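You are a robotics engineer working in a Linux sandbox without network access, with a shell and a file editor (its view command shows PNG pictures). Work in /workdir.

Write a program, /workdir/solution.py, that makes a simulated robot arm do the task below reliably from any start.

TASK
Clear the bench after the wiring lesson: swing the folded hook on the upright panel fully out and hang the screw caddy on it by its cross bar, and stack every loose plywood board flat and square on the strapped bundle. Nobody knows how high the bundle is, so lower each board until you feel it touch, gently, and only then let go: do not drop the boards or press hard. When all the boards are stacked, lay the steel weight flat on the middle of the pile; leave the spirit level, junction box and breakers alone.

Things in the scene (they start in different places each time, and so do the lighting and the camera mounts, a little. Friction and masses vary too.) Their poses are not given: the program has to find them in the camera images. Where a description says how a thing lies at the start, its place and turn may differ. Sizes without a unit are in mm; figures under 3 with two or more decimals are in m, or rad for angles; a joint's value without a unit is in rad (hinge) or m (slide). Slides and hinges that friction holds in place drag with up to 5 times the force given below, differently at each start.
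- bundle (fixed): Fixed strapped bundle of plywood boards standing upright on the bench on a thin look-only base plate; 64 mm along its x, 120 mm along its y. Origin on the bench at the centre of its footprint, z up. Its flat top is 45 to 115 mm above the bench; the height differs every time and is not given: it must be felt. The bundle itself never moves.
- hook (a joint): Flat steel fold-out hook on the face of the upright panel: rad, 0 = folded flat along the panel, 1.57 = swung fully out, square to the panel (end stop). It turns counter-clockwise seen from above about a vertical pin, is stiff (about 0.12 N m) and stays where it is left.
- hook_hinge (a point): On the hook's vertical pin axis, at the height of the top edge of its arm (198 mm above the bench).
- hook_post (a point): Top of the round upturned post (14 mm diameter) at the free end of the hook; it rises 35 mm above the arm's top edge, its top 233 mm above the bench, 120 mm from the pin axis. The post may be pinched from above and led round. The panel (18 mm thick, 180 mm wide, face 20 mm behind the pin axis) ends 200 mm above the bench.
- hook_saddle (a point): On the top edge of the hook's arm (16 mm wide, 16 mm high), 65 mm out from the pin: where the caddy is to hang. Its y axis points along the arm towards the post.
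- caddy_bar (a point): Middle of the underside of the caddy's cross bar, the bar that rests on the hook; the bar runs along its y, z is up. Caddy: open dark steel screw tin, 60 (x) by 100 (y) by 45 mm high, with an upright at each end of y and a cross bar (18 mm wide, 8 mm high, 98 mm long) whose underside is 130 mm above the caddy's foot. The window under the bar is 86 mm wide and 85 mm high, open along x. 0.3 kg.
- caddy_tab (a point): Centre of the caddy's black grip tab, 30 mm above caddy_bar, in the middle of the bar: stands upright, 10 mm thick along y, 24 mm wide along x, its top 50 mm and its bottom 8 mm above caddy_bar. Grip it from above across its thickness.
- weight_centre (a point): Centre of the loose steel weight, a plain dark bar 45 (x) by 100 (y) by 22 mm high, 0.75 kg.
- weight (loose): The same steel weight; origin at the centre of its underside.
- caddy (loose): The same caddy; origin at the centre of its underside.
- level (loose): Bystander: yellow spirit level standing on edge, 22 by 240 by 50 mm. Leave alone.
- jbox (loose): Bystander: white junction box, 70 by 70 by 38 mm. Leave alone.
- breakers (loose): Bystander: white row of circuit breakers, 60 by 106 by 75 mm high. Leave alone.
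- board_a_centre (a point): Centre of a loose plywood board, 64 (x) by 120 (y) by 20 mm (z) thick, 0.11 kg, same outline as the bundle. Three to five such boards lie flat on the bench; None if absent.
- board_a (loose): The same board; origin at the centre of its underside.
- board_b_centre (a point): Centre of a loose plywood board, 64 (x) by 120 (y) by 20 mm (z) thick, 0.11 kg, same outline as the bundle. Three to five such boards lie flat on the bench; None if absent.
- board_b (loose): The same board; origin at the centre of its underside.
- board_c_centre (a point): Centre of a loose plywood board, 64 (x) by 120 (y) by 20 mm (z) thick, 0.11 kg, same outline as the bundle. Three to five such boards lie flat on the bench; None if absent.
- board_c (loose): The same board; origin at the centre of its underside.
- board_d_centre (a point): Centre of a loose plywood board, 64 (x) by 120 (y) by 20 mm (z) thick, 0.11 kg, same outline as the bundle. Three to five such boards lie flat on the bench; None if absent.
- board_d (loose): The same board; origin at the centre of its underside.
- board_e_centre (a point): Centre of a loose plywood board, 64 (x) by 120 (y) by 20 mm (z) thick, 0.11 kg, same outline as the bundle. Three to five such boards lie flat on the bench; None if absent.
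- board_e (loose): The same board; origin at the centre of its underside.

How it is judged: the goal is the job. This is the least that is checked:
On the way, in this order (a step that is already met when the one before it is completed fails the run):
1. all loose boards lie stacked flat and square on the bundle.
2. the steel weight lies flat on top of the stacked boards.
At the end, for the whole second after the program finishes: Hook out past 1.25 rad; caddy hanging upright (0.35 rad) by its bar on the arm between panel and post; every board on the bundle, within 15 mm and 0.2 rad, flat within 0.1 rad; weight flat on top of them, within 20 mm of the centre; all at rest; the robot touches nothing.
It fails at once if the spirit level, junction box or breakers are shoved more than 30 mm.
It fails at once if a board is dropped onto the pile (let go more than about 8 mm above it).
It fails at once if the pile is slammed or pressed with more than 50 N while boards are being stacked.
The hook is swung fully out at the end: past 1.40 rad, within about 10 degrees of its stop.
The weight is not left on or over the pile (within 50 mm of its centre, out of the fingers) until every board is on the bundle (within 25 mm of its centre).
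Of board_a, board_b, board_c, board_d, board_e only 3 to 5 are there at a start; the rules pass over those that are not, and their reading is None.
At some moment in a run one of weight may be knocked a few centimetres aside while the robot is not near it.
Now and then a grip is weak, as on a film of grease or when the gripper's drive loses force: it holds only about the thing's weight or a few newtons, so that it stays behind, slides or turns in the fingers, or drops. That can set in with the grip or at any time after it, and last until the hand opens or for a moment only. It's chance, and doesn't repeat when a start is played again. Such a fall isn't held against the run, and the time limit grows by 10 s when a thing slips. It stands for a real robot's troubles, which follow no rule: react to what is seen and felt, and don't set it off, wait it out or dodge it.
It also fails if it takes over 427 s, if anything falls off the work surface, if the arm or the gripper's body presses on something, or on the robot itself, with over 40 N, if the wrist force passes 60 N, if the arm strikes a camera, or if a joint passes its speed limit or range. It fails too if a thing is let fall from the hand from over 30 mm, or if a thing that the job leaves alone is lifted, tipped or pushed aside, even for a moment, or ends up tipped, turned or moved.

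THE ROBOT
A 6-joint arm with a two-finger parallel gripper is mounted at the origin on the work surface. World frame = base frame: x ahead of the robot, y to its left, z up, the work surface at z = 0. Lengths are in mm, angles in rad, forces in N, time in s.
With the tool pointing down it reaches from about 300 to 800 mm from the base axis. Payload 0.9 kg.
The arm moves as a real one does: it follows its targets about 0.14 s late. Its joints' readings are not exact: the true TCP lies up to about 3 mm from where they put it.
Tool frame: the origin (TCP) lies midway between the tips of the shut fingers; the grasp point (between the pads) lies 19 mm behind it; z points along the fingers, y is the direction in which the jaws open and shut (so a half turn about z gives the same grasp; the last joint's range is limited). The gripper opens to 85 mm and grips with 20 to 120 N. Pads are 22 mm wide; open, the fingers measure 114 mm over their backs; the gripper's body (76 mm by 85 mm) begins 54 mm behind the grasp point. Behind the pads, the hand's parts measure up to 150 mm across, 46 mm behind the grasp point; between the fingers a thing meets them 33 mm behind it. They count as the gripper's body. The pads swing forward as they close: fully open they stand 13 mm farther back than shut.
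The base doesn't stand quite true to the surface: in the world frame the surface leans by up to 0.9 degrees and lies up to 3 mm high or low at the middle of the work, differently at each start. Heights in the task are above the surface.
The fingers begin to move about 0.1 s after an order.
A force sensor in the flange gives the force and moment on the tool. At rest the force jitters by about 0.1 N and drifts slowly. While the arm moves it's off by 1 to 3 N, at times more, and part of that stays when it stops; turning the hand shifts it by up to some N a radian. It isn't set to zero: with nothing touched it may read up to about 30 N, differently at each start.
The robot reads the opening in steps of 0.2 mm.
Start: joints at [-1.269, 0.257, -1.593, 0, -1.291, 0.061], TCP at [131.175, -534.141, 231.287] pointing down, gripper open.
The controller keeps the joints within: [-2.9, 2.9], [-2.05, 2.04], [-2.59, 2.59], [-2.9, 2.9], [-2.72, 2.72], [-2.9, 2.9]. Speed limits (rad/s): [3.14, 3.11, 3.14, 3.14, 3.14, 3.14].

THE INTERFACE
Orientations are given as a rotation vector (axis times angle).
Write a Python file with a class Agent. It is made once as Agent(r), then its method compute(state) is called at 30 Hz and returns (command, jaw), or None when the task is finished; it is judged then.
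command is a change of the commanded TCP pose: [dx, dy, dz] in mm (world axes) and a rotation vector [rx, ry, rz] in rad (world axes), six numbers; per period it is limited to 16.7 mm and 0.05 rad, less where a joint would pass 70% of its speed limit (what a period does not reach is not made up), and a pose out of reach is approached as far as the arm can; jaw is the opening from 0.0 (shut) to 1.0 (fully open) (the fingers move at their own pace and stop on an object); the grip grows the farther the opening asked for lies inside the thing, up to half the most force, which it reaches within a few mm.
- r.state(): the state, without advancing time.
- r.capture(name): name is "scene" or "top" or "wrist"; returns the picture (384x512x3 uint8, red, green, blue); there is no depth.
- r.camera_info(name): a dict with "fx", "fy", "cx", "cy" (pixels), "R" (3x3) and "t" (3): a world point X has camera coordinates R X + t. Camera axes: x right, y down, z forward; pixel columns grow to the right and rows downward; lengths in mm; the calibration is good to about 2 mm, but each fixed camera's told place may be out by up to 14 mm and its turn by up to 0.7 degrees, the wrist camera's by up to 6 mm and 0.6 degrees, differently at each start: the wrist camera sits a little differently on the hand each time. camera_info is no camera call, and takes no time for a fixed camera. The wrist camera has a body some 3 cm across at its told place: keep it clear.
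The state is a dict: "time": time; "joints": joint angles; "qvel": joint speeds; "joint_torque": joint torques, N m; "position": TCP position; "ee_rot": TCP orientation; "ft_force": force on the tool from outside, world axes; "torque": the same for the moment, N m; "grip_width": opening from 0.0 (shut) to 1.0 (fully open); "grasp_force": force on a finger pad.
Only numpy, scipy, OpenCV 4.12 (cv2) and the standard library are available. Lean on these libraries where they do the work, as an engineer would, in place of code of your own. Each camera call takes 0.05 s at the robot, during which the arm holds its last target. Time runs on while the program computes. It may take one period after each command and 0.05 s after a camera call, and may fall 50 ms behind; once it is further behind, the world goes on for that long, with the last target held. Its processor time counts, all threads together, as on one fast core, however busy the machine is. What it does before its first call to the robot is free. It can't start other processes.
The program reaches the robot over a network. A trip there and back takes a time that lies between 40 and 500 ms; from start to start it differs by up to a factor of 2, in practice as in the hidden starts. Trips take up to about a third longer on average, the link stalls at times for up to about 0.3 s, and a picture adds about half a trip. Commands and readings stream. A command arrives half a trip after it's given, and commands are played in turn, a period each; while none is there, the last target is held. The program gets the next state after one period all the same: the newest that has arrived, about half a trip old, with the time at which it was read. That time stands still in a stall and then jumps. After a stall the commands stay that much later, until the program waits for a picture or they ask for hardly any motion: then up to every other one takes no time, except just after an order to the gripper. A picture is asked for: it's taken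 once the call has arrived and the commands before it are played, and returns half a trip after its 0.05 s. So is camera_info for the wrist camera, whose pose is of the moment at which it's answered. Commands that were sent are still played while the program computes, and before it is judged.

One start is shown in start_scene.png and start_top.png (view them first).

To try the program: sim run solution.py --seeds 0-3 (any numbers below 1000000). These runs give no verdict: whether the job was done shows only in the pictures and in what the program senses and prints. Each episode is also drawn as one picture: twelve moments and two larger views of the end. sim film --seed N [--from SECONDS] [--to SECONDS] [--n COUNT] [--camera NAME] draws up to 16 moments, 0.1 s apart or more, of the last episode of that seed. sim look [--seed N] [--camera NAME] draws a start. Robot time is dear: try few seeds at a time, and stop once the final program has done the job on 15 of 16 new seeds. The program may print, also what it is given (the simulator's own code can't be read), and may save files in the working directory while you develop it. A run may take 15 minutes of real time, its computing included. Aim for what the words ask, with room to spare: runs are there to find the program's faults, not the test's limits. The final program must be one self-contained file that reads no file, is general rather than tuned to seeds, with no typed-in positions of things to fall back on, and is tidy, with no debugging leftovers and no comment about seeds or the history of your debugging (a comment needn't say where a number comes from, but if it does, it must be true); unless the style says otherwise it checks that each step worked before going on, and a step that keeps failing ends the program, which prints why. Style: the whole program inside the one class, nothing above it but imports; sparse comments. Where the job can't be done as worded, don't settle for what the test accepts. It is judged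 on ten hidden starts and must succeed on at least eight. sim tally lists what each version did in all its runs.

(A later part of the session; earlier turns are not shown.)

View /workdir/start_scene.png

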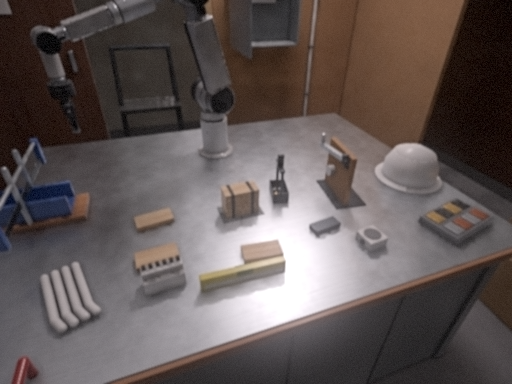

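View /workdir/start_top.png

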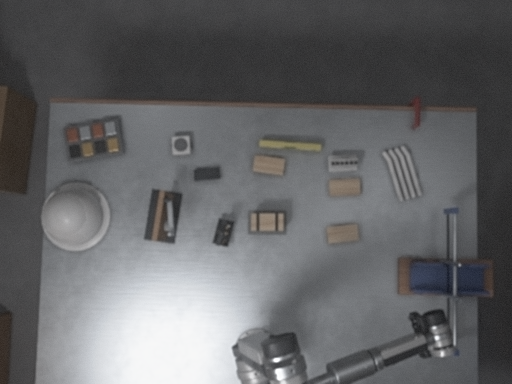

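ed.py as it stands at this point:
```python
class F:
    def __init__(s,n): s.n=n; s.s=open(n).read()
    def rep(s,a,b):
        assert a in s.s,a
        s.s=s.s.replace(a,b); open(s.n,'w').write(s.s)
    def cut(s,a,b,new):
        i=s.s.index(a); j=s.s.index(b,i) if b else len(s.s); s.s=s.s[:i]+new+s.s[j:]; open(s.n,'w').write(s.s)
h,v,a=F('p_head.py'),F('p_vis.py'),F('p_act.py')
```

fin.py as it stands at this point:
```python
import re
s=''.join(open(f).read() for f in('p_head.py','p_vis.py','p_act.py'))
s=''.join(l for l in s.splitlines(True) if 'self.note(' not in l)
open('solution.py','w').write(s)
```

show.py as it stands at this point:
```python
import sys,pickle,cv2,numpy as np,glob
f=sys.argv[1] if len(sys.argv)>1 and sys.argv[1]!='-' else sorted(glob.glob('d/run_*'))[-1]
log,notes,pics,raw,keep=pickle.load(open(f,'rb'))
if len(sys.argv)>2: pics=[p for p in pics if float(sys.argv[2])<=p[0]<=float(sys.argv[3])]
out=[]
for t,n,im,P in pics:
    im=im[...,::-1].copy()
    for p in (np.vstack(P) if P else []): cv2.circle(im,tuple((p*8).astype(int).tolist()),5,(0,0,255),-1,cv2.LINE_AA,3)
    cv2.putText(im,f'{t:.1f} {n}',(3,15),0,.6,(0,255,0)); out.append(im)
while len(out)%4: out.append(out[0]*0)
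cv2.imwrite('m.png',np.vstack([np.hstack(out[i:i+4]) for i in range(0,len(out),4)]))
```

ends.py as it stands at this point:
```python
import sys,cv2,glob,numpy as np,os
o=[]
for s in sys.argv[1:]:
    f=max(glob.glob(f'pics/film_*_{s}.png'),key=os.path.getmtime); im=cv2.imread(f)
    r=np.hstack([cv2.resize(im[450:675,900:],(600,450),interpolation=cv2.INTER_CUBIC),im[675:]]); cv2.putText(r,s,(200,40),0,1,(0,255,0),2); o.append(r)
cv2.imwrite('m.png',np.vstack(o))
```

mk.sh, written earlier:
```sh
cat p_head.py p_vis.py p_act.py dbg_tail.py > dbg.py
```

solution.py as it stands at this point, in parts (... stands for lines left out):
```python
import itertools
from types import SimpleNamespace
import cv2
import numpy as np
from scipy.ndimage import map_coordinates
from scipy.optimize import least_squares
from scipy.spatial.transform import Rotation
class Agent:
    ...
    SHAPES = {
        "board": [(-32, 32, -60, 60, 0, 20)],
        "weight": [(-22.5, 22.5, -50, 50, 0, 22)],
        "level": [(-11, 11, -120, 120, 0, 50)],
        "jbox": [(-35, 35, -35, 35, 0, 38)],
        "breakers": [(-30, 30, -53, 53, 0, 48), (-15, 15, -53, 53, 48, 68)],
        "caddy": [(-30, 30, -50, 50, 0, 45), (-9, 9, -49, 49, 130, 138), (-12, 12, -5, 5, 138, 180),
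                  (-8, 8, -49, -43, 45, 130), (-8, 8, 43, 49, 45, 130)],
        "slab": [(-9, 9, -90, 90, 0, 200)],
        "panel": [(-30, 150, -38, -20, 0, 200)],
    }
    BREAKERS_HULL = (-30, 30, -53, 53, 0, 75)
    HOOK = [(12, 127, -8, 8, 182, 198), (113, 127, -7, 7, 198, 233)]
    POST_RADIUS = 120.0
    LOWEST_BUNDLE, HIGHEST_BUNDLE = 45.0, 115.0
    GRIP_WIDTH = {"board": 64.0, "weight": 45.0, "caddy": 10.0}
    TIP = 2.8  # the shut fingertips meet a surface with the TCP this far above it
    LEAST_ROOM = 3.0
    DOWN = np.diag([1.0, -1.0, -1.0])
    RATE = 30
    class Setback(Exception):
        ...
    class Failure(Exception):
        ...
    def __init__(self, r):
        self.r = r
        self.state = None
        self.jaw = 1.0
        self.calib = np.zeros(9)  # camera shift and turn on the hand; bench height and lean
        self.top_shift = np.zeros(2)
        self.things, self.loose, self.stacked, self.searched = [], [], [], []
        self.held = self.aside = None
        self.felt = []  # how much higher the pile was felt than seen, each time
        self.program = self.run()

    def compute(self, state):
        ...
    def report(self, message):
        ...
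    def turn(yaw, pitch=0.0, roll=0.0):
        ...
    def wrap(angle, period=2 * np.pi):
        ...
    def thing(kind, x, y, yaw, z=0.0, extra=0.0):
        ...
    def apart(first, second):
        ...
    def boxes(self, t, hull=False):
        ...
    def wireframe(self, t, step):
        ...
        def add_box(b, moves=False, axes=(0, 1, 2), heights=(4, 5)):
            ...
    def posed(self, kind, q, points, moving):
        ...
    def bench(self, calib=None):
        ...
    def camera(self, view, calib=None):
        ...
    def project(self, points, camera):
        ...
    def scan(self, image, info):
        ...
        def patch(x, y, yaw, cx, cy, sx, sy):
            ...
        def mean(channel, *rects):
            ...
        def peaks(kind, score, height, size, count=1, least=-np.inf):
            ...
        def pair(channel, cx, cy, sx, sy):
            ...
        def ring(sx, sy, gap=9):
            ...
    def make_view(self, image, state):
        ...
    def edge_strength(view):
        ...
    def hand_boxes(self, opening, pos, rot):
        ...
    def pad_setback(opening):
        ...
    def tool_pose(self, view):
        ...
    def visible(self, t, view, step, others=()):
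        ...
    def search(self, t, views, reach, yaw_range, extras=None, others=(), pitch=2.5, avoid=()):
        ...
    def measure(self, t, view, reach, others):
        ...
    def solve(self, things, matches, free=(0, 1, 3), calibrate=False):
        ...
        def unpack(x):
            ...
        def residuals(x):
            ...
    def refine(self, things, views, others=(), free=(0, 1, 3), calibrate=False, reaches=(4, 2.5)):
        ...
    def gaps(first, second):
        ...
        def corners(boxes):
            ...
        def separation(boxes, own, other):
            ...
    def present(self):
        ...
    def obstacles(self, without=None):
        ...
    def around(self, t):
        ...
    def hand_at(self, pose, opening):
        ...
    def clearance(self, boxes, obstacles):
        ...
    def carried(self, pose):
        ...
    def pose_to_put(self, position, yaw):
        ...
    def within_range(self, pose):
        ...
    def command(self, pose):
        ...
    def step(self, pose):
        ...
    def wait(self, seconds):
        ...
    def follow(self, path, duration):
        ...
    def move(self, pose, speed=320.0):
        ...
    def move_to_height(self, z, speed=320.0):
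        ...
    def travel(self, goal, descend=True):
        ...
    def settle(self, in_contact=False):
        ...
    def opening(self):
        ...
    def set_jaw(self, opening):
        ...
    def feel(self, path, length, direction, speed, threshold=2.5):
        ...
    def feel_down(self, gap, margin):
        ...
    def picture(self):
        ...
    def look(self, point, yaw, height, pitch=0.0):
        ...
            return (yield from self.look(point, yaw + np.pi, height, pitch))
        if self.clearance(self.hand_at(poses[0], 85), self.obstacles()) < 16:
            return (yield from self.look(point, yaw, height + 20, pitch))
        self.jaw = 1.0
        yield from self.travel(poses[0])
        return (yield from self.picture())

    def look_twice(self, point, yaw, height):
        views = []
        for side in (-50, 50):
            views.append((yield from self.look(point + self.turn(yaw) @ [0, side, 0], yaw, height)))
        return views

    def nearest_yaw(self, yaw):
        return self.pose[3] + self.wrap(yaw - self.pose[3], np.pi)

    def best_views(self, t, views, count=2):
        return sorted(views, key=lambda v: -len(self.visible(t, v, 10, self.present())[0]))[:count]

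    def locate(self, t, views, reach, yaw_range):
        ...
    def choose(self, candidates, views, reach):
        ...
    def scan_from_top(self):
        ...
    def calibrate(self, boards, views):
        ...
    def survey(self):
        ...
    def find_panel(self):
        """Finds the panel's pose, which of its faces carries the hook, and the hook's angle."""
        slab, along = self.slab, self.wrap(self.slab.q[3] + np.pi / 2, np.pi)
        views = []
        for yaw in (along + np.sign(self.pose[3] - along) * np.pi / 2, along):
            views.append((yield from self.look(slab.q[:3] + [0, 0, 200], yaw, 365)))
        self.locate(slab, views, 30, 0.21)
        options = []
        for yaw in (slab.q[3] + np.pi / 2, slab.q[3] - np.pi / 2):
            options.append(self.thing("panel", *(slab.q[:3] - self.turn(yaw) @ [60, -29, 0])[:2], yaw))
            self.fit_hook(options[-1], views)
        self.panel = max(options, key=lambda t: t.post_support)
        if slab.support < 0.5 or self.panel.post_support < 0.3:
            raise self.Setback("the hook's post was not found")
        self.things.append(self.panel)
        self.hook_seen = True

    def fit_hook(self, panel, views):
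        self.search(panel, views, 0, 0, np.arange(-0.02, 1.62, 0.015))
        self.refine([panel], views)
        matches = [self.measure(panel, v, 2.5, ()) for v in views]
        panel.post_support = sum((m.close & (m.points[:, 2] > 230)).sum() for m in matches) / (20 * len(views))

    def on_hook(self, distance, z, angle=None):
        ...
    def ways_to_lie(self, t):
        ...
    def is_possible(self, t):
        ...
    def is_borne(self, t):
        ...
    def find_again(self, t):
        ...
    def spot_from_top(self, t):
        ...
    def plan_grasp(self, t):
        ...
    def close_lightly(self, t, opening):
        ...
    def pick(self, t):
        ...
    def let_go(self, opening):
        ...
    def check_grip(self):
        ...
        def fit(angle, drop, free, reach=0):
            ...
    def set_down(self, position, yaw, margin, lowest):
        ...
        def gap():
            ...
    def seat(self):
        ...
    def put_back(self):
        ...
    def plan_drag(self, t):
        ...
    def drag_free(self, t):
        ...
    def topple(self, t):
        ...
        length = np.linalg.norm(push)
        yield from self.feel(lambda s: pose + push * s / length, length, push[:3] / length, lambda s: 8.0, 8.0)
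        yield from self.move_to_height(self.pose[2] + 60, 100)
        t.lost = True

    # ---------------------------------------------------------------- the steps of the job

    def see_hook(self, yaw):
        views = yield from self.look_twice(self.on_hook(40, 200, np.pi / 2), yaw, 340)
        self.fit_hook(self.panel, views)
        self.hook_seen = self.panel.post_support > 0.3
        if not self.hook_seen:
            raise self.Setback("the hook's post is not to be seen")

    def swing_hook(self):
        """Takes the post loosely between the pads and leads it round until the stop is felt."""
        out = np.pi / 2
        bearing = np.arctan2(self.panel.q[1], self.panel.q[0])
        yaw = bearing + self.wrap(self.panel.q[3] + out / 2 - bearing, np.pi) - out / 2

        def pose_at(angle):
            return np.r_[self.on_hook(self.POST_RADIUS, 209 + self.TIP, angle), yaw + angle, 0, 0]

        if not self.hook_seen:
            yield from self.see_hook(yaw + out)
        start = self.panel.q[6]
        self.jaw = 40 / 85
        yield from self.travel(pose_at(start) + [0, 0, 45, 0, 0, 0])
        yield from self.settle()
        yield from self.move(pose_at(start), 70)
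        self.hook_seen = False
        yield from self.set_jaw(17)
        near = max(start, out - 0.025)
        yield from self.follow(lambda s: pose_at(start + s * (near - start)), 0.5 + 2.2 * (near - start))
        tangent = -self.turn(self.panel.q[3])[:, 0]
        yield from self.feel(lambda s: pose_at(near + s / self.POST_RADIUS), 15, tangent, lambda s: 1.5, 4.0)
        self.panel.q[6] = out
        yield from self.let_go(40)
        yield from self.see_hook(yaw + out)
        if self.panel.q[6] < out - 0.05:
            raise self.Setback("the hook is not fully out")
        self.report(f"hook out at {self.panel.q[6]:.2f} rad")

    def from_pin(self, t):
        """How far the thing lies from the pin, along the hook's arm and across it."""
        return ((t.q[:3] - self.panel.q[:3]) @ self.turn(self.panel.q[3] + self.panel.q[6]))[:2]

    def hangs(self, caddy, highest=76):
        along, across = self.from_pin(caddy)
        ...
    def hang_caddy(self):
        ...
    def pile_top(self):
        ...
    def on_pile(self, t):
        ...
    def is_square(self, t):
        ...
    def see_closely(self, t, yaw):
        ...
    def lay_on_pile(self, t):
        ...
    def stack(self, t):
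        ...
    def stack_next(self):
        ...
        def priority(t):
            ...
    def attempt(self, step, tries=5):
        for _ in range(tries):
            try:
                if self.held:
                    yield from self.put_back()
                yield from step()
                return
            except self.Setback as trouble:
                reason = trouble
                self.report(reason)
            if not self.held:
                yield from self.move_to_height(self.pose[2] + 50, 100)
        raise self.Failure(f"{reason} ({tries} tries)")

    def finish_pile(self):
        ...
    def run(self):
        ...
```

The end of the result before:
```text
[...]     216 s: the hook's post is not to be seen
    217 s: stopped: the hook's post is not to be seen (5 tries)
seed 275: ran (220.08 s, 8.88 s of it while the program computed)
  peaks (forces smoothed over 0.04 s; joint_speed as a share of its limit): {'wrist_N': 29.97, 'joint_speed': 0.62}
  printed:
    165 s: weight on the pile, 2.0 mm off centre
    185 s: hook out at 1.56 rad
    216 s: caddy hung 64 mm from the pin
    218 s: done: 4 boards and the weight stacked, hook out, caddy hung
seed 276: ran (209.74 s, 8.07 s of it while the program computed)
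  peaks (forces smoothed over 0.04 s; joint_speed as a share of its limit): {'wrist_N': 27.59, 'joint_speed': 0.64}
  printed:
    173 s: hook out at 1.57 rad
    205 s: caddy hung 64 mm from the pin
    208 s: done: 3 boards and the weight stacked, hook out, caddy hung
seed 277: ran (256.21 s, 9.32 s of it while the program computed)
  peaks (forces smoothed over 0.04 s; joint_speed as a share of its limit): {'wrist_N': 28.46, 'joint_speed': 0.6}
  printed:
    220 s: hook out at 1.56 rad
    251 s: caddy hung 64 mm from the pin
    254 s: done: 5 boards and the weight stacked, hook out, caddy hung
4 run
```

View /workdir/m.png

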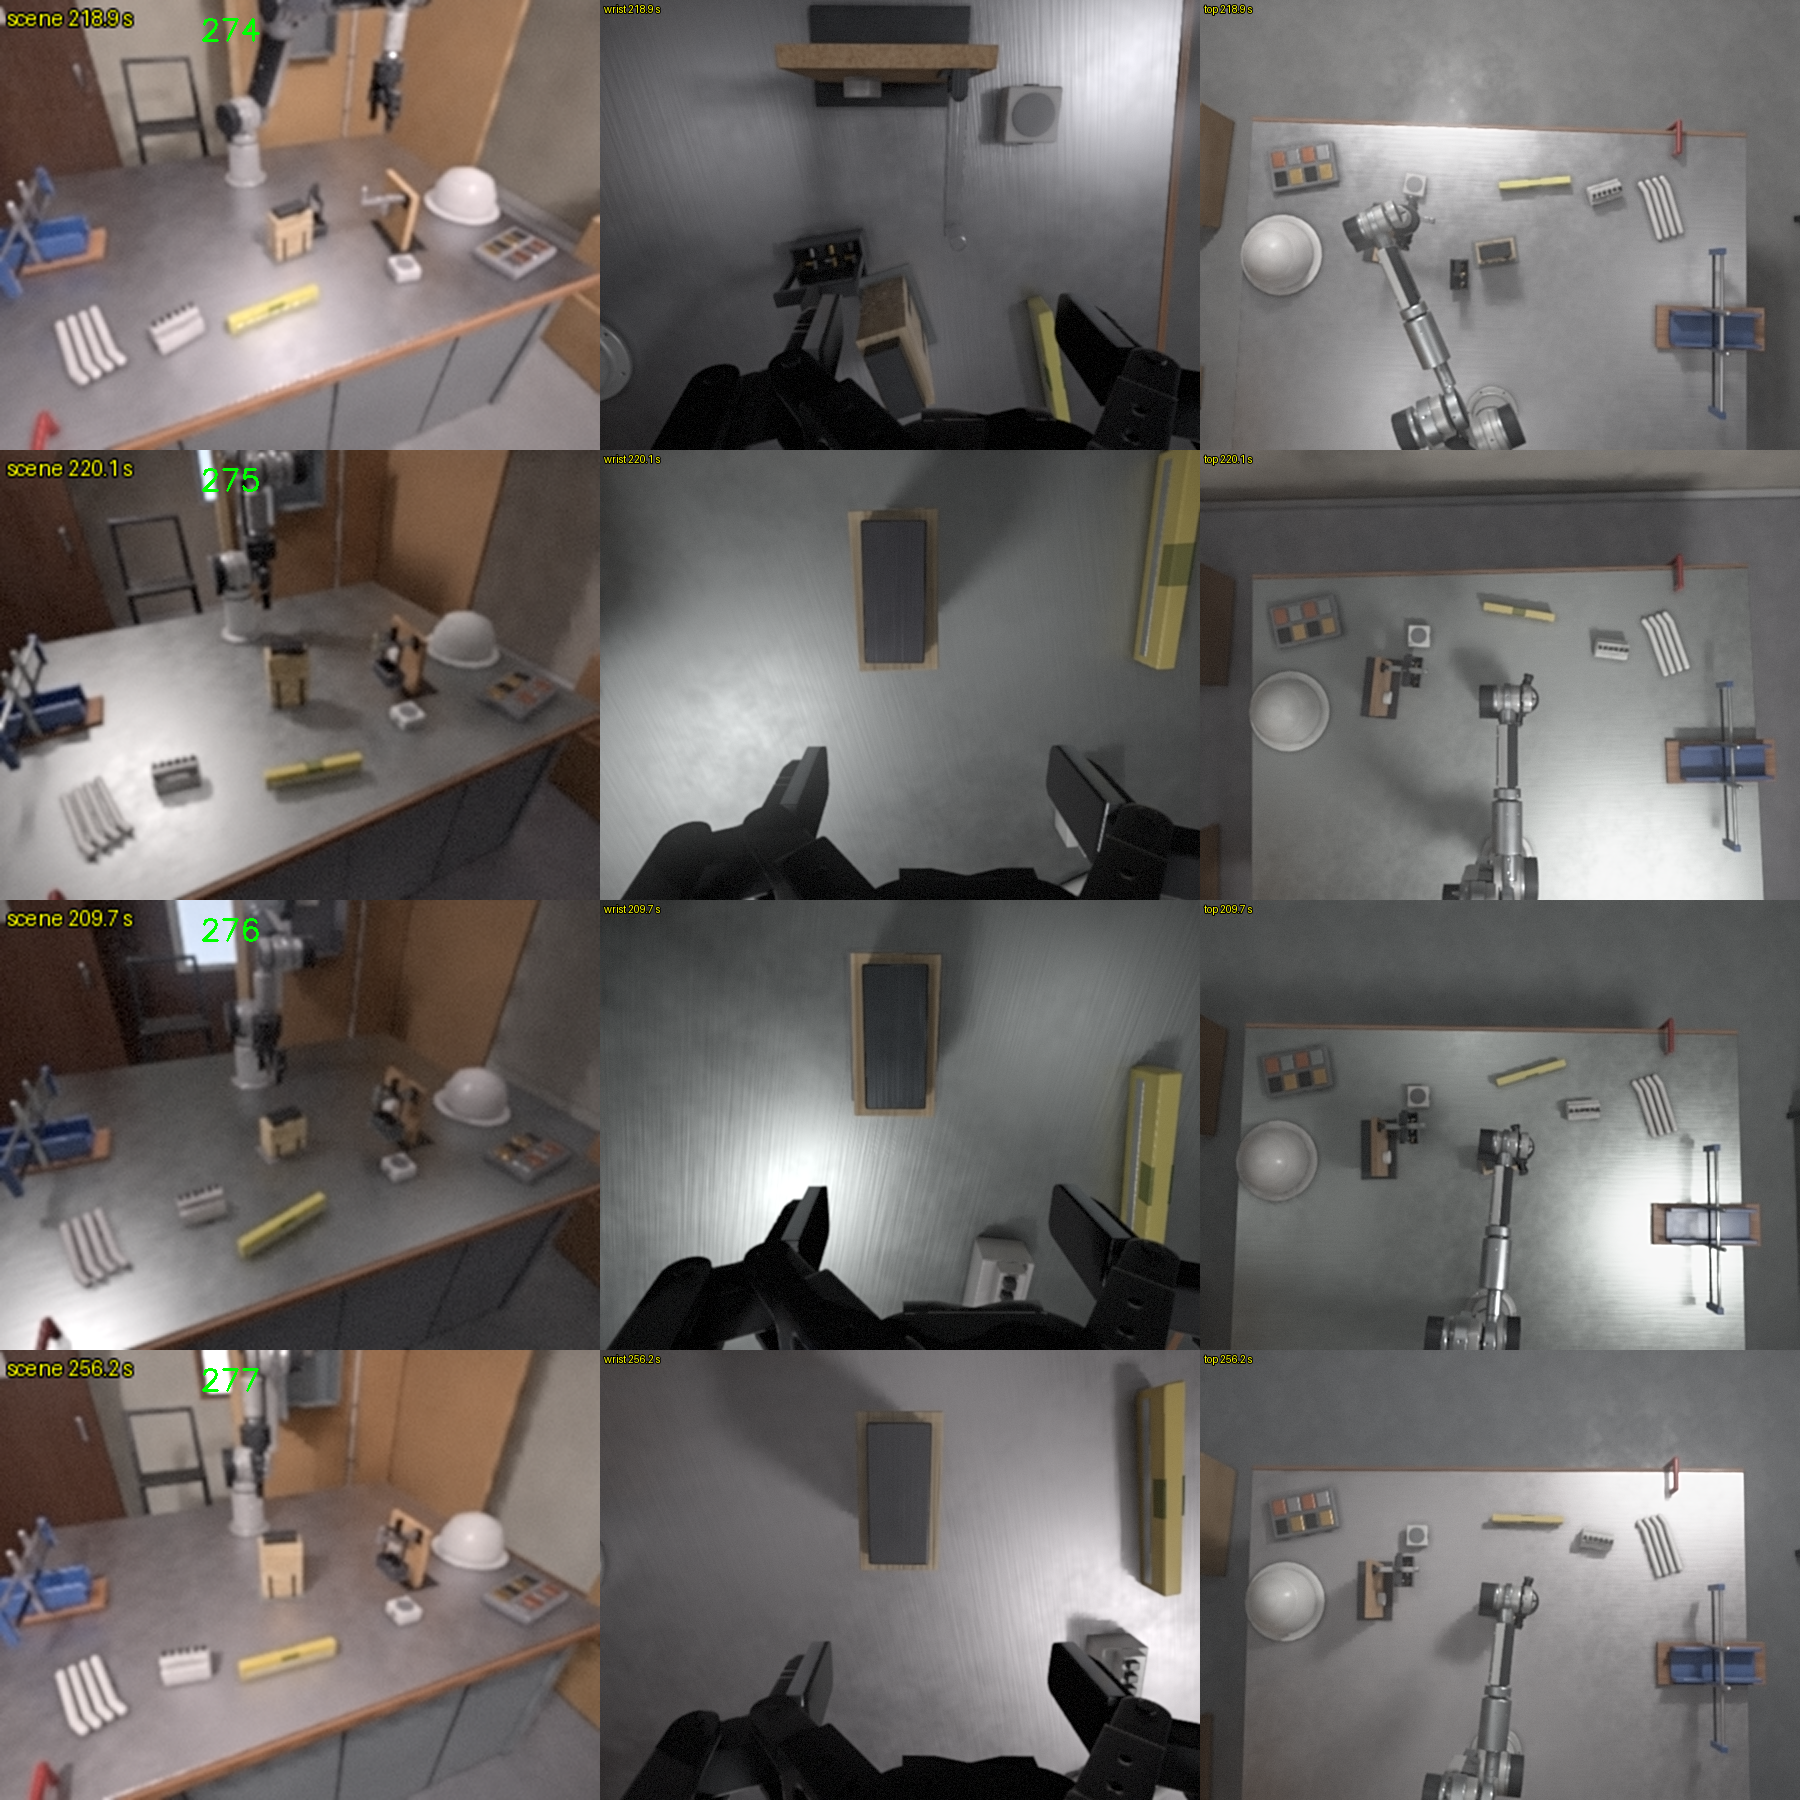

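```bash
cd /workdir && cp solution.py sol_v26.py && cat > e.py <<'E'
from ed import *
a.cut('''    def look_twice''','''    def nearest_yaw''','''    def look_anew(self, point, yaw, height):
        """Looks from another side at each retry: steel may show no contrast with the bench from a given one."""
        return (yield from self.look(point, yaw + 1.3 * self.retry, height, 0.3 * (self.retry > 0)))

    def look_twice(self, point, yaw, height):
        views = []
        for side in (-50, 50):
            views.append((yield from self.look_anew(point + self.turn(yaw) @ [0, side, 0], yaw, height)))
        return views

''')
a.rep("self.look(slab.q[:3] + [0, 0, 200], yaw, 365)","self.look_anew(slab.q[:3] + [0, 0, 200], yaw, 365)")
a.rep('''        for _ in range(tries):
            try:''','''        for retry in range(tries):
            self.retry = retry
            try:''')
h.rep("        self.held = self.aside = None\n","        self.held = self.aside = None\n        self.retry = 0\n")
E
python3 e.py; python3 fin.py; sh mk.sh; awk 'length>120' solution.py; cat dbg.py > test.py; cat >> test.py <<E

Dbg = Agent
class Agent(Dbg):
    def run(s):
        yield from s.attempt(s.survey, 2)
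        yield from s.attempt(s.find_panel)
        try: yield from s.swing_hook()
        except s.Setback as e: print(e)
        yaw = s.pose[3]
        for s.retry in range(1, 5):
            try: yield from s.see_hook(yaw)
            except s.Setback as e: print(e)
E
sim run test.py --seeds 274; python3 show.py
```

View /workdir/m.png

```text
seed 274: ran (74.09 s, 8.03 s of it while the program computed)
  peaks (forces smoothed over 0.04 s; joint_speed as a share of its limit): {'wrist_N': 10.38, 'joint_speed': 0.61}
  printed:
    [31.5] sides 0.947 [np.float64(0.7), np.float64(0.1)]
    [44.1] stop 1.597
    [48.7] hook [633.99 320.2    0.     3.     0.     0.     1.56] 0.4
    49 s: hook out at 1.56 rad
    [53.0] hook [633.81 320.7    0.     3.     0.     0.     0.05] 0.15
    the hook's post is not to be seen
    [58.5] hook [631.65 318.53   0.     2.99   0.     0.     1.59] 0.475
    [63.6] hook [632.57 321.73   0.     2.99   0.     0.     1.57] 0.175
    the hook's post is not to be seen
    [71.8] hook [632.28 319.05   0.     2.99   0.     0.     1.57] 0.475
    d/run_1799236068.pk
seed 274 drawn, picture: /workdir/pics/film_89_274.png
1 run
```

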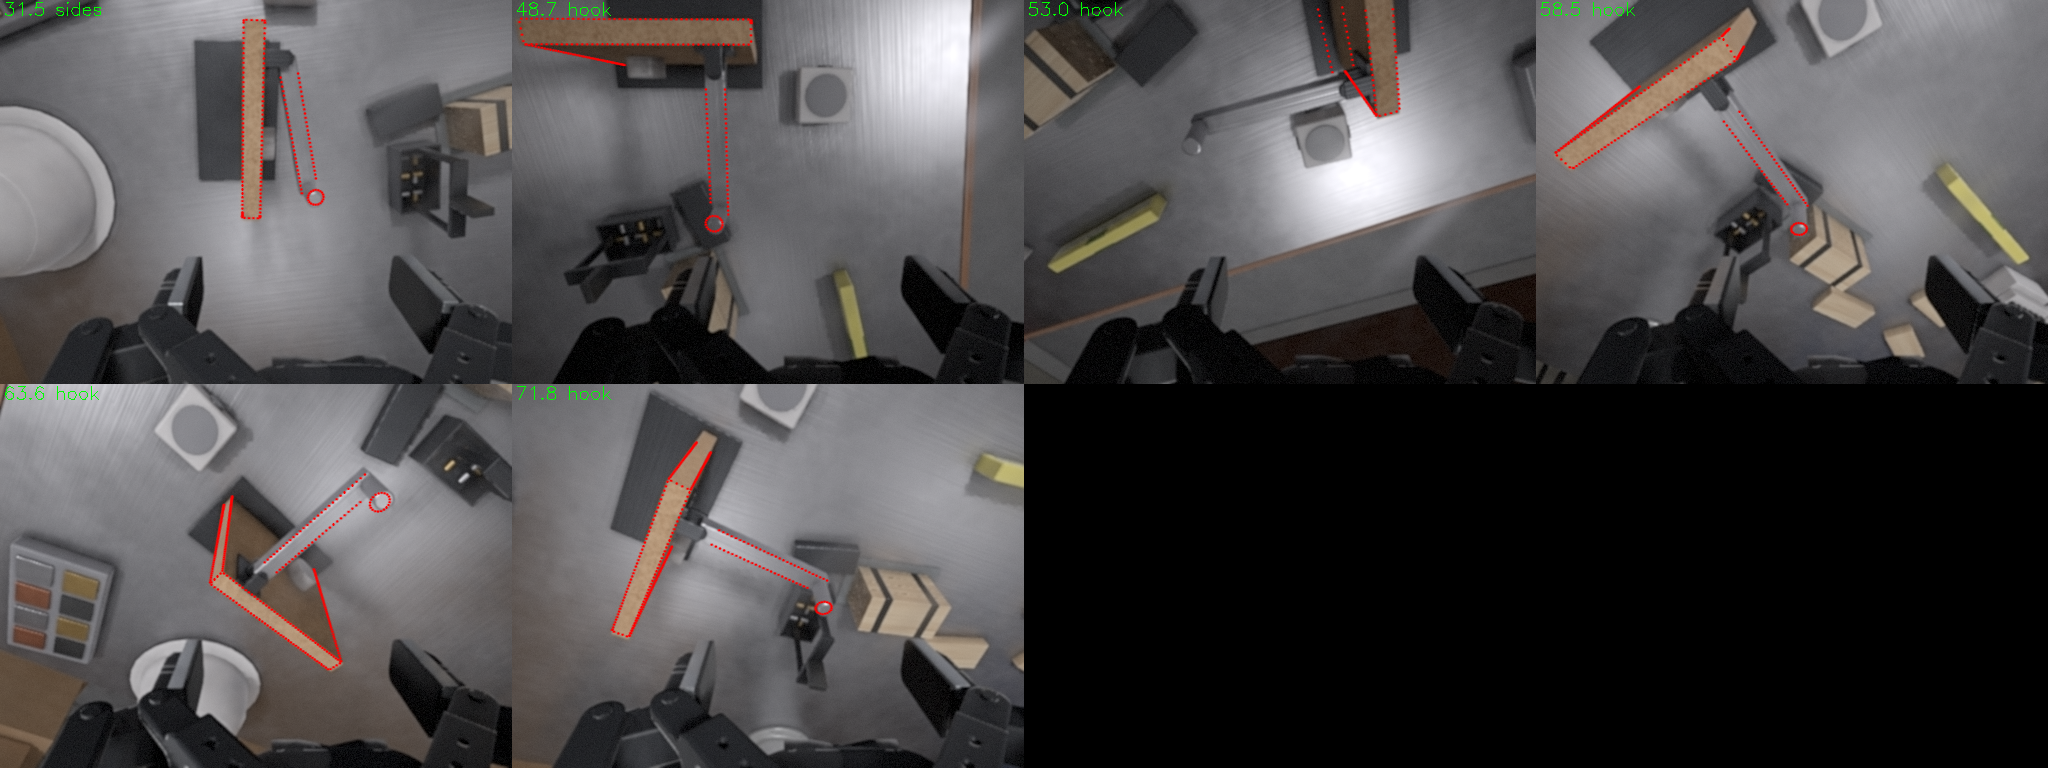

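```bash
cd /workdir && cat > e.py <<'E'
from ed import *
a.cut('''    def see_hook(self, yaw):''','''    def swing_hook''','''    def see_hook(self, yaw, least=-0.02):
        """Whether the hook's post is seen at an angle past `least`; if so, its pose is brought up to date."""
        views = yield from self.look_twice(self.on_hook(40, 200, np.pi / 2), yaw, 340)
        panel = self.thing("panel", *self.panel.q[[0, 1, 3]])
        self.fit_hook(panel, views, least)
        self.note('hook', panel.q, panel.post_support, view=views[0], things=[panel])
        if panel.post_support > 0.3:
            self.panel.q = panel.q
        return panel.post_support > 0.3

''')
a.rep('''    def fit_hook(self, panel, views):
        self.search(panel, views, 0, 0, np.arange(-0.02, 1.62, 0.015))''','''    def fit_hook(self, panel, views, least=-0.02):
        self.search(panel, views, 0, 0, np.arange(least, 1.62, 0.015))''')
a.rep("        self.hook_seen = True\n","")
a.rep("        self.hook_seen = False\n","")
a.rep('''        if not self.hook_seen:
            yield from self.see_hook(yaw + out)
''','''        if self.retry and not (yield from self.see_hook(yaw + out)):
            raise self.Setback("the hook's post is not to be seen")
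''')
a.rep("        yield from self.feel(lambda s: pose_at(near + s / self.POST_RADIUS), 15, tangent, lambda s: 1.5, 4.0)","        felt = yield from self.feel(lambda s: pose_at(near + s / self.POST_RADIUS), 15, tangent, lambda s: 1.5, 4.0)")
a.cut('''        yield from self.see_hook(yaw + out)
        if self.panel.q[6] < out - 0.05''','''    def from_pin''','''        seen = yield from self.see_hook(yaw + out, 1.3 if felt else 0.0)
        if not (felt or seen) or self.panel.q[6] < out - 0.05:
            raise self.Setback("the hook is not fully out")
        self.report(f"hook out at {self.panel.q[6]:.2f} rad" if seen else "hook felt at its stop")

''')
E
python3 e.py; python3 fin.py; sh mk.sh; awk 'length>120' solution.py; grep -n hook_seen solution.py; diff sol_v26.py solution.py; md5sum solution.py; sim run solution.py --seeds 274 | grep -v "on the pile, [01]\."
```

```text
55a56
>         self.retry = 0
604a606,609
>     def look_anew(self, point, yaw, height):
>         """Looks from another side at each retry: steel may show no contrast with the bench from a given one."""
>         return (yield from self.look(point, yaw + 1.3 * self.retry, height, 0.3 * (self.retry > 0)))
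> 
608c613
<             views.append((yield from self.look(point + self.turn(yaw) @ [0, side, 0], yaw, height)))
---
>             views.append((yield from self.look_anew(point + self.turn(yaw) @ [0, side, 0], yaw, height)))
710c715
<             views.append((yield from self.look(slab.q[:3] + [0, 0, 200], yaw, 365)))
---
>             views.append((yield from self.look_anew(slab.q[:3] + [0, 0, 200], yaw, 365)))
720d724
<         self.hook_seen = True
722,723c726,727
<     def fit_hook(self, panel, views):
<         self.search(panel, views, 0, 0, np.arange(-0.02, 1.62, 0.015))
---
>     def fit_hook(self, panel, views, least=-0.02):
>         self.search(panel, views, 0, 0, np.arange(least, 1.62, 0.015))
1027c1031,1032
<     def see_hook(self, yaw):
---
>     def see_hook(self, yaw, least=-0.02):
>         """Whether the hook's post is seen at an angle past `least`; if so, its pose is brought up to date."""
1029,1032c1034,1038
<         self.fit_hook(self.panel, views)
<         self.hook_seen = self.panel.post_support > 0.3
<         if not self.hook_seen:
<             raise self.Setback("the hook's post is not to be seen")
---
>         panel = self.thing("panel", *self.panel.q[[0, 1, 3]])
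>         self.fit_hook(panel, views, least)
>         if panel.post_support > 0.3:
>             self.panel.q = panel.q
>         return panel.post_support > 0.3
1043,1044c1049,1050
<         if not self.hook_seen:
<             yield from self.see_hook(yaw + out)
---
>         if self.retry and not (yield from self.see_hook(yaw + out)):
>             raise self.Setback("the hook's post is not to be seen")
1050d1055
<         self.hook_seen = False
1055c1060
<         yield from self.feel(lambda s: pose_at(near + s / self.POST_RADIUS), 15, tangent, lambda s: 1.5, 4.0)
---
>         felt = yield from self.feel(lambda s: pose_at(near + s / self.POST_RADIUS), 15, tangent, lambda s: 1.5, 4.0)
1058,1059c1063,1064
<         yield from self.see_hook(yaw + out)
<         if self.panel.q[6] < out - 0.05:
---
>         seen = yield from self.see_hook(yaw + out, 1.3 if felt else 0.0)
>         if not (felt or seen) or self.panel.q[6] < out - 0.05:
1061c1066
<         self.report(f"hook out at {self.panel.q[6]:.2f} rad")
---
>         self.report(f"hook out at {self.panel.q[6]:.2f} rad" if seen else "hook felt at its stop")
1179c1184,1185
<         for _ in range(tries):
---
>         for retry in range(tries):
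>             self.retry = retry
a40c2ead3fe42153c6d809e091eb70af  solution.py
seed 274: ran (208.99 s, 11.47 s of it while the program computed)
  peaks (forces smoothed over 0.04 s; joint_speed as a share of its limit): {'wrist_N': 28.01, 'joint_speed': 0.61}
  printed:
    162 s: weight on the pile, 2.0 mm off centre
    179 s: hook out at 1.56 rad
    205 s: caddy hung 65 mm from the pin
    207 s: weight on the pile, 2.4 mm off centre
    207 s: done: 3 boards and the weight stacked, hook out, caddy hung
seed 274 drawn, picture: /workdir/pics/film_90_274.png
1 run
```

```bash
cd /workdir && cat > e.py <<'E'
from ed import *
a.cut('''    def look_anew''','''    def look_twice''','''    def look_anew(self, point, yaw, height):
        """Looks from other sides when a step keeps failing: steel may show no contrast with the bench from one."""
        side = max(self.retry - 1, 0)
        return (yield from self.look(point, yaw + 2.2 * side, height, 0.3 * (side > 0)))

''')
E
python3 e.py; python3 fin.py; sh mk.sh; awk 'length>120' solution.py; md5sum solution.py; sim run solution.py --seeds 290-293 | tee k1.txt | grep -v "on the pile, [01]\.\|drawn"; python3 ends.py 290 291 292 293
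```

View /workdir/m.png

```text
62127ccd8561680e1cd8498de21a4298  solution.py
seed 290: ran (267.02 s, 13.46 s of it while the program computed)
  peaks (forces smoothed over 0.04 s; joint_speed as a share of its limit): {'wrist_N': 26.83, 'joint_speed': 0.62}
  printed:
    235 s: hook out at 1.57 rad
    262 s: caddy hung 69 mm from the pin
    265 s: done: 5 boards and the weight stacked, hook out, caddy hung
seed 291: ran (277.87 s, 13.95 s of it while the program computed)
  peaks (forces smoothed over 0.04 s; joint_speed as a share of its limit): {'wrist_N': 28.99, 'joint_speed': 0.63}
  printed:
    82 s: the board slipped out of the fingers
    195 s: the weight slipped out of the fingers
    243 s: hook out at 1.56 rad
    274 s: caddy hung 65 mm from the pin
    276 s: weight on the pile, 2.1 mm off centre
    276 s: done: 5 boards and the weight stacked, hook out, caddy hung
seed 292: ran (275.24 s, 9.46 s of it while the program computed)
  peaks (forces smoothed over 0.04 s; joint_speed as a share of its limit): {'wrist_N': 25.91, 'joint_speed': 0.6}
  printed:
    232 s: hook out at 1.57 rad
    270 s: caddy hung 63 mm from the pin
    273 s: done: 5 boards and the weight stacked, hook out, caddy hung
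seed 293: ran (192.87 s, 8.68 s of it while the program computed)
  peaks (forces smoothed over 0.04 s; joint_speed as a share of its limit): {'wrist_N': 26.98, 'joint_speed': 0.61}
  printed:
    42 s: the board slipped out of the fingers
    159 s: hook out at 1.58 rad
    189 s: caddy hung 64 mm from the pin
    191 s: done: 3 boards and the weight stacked, hook out, caddy hung
4 run
```

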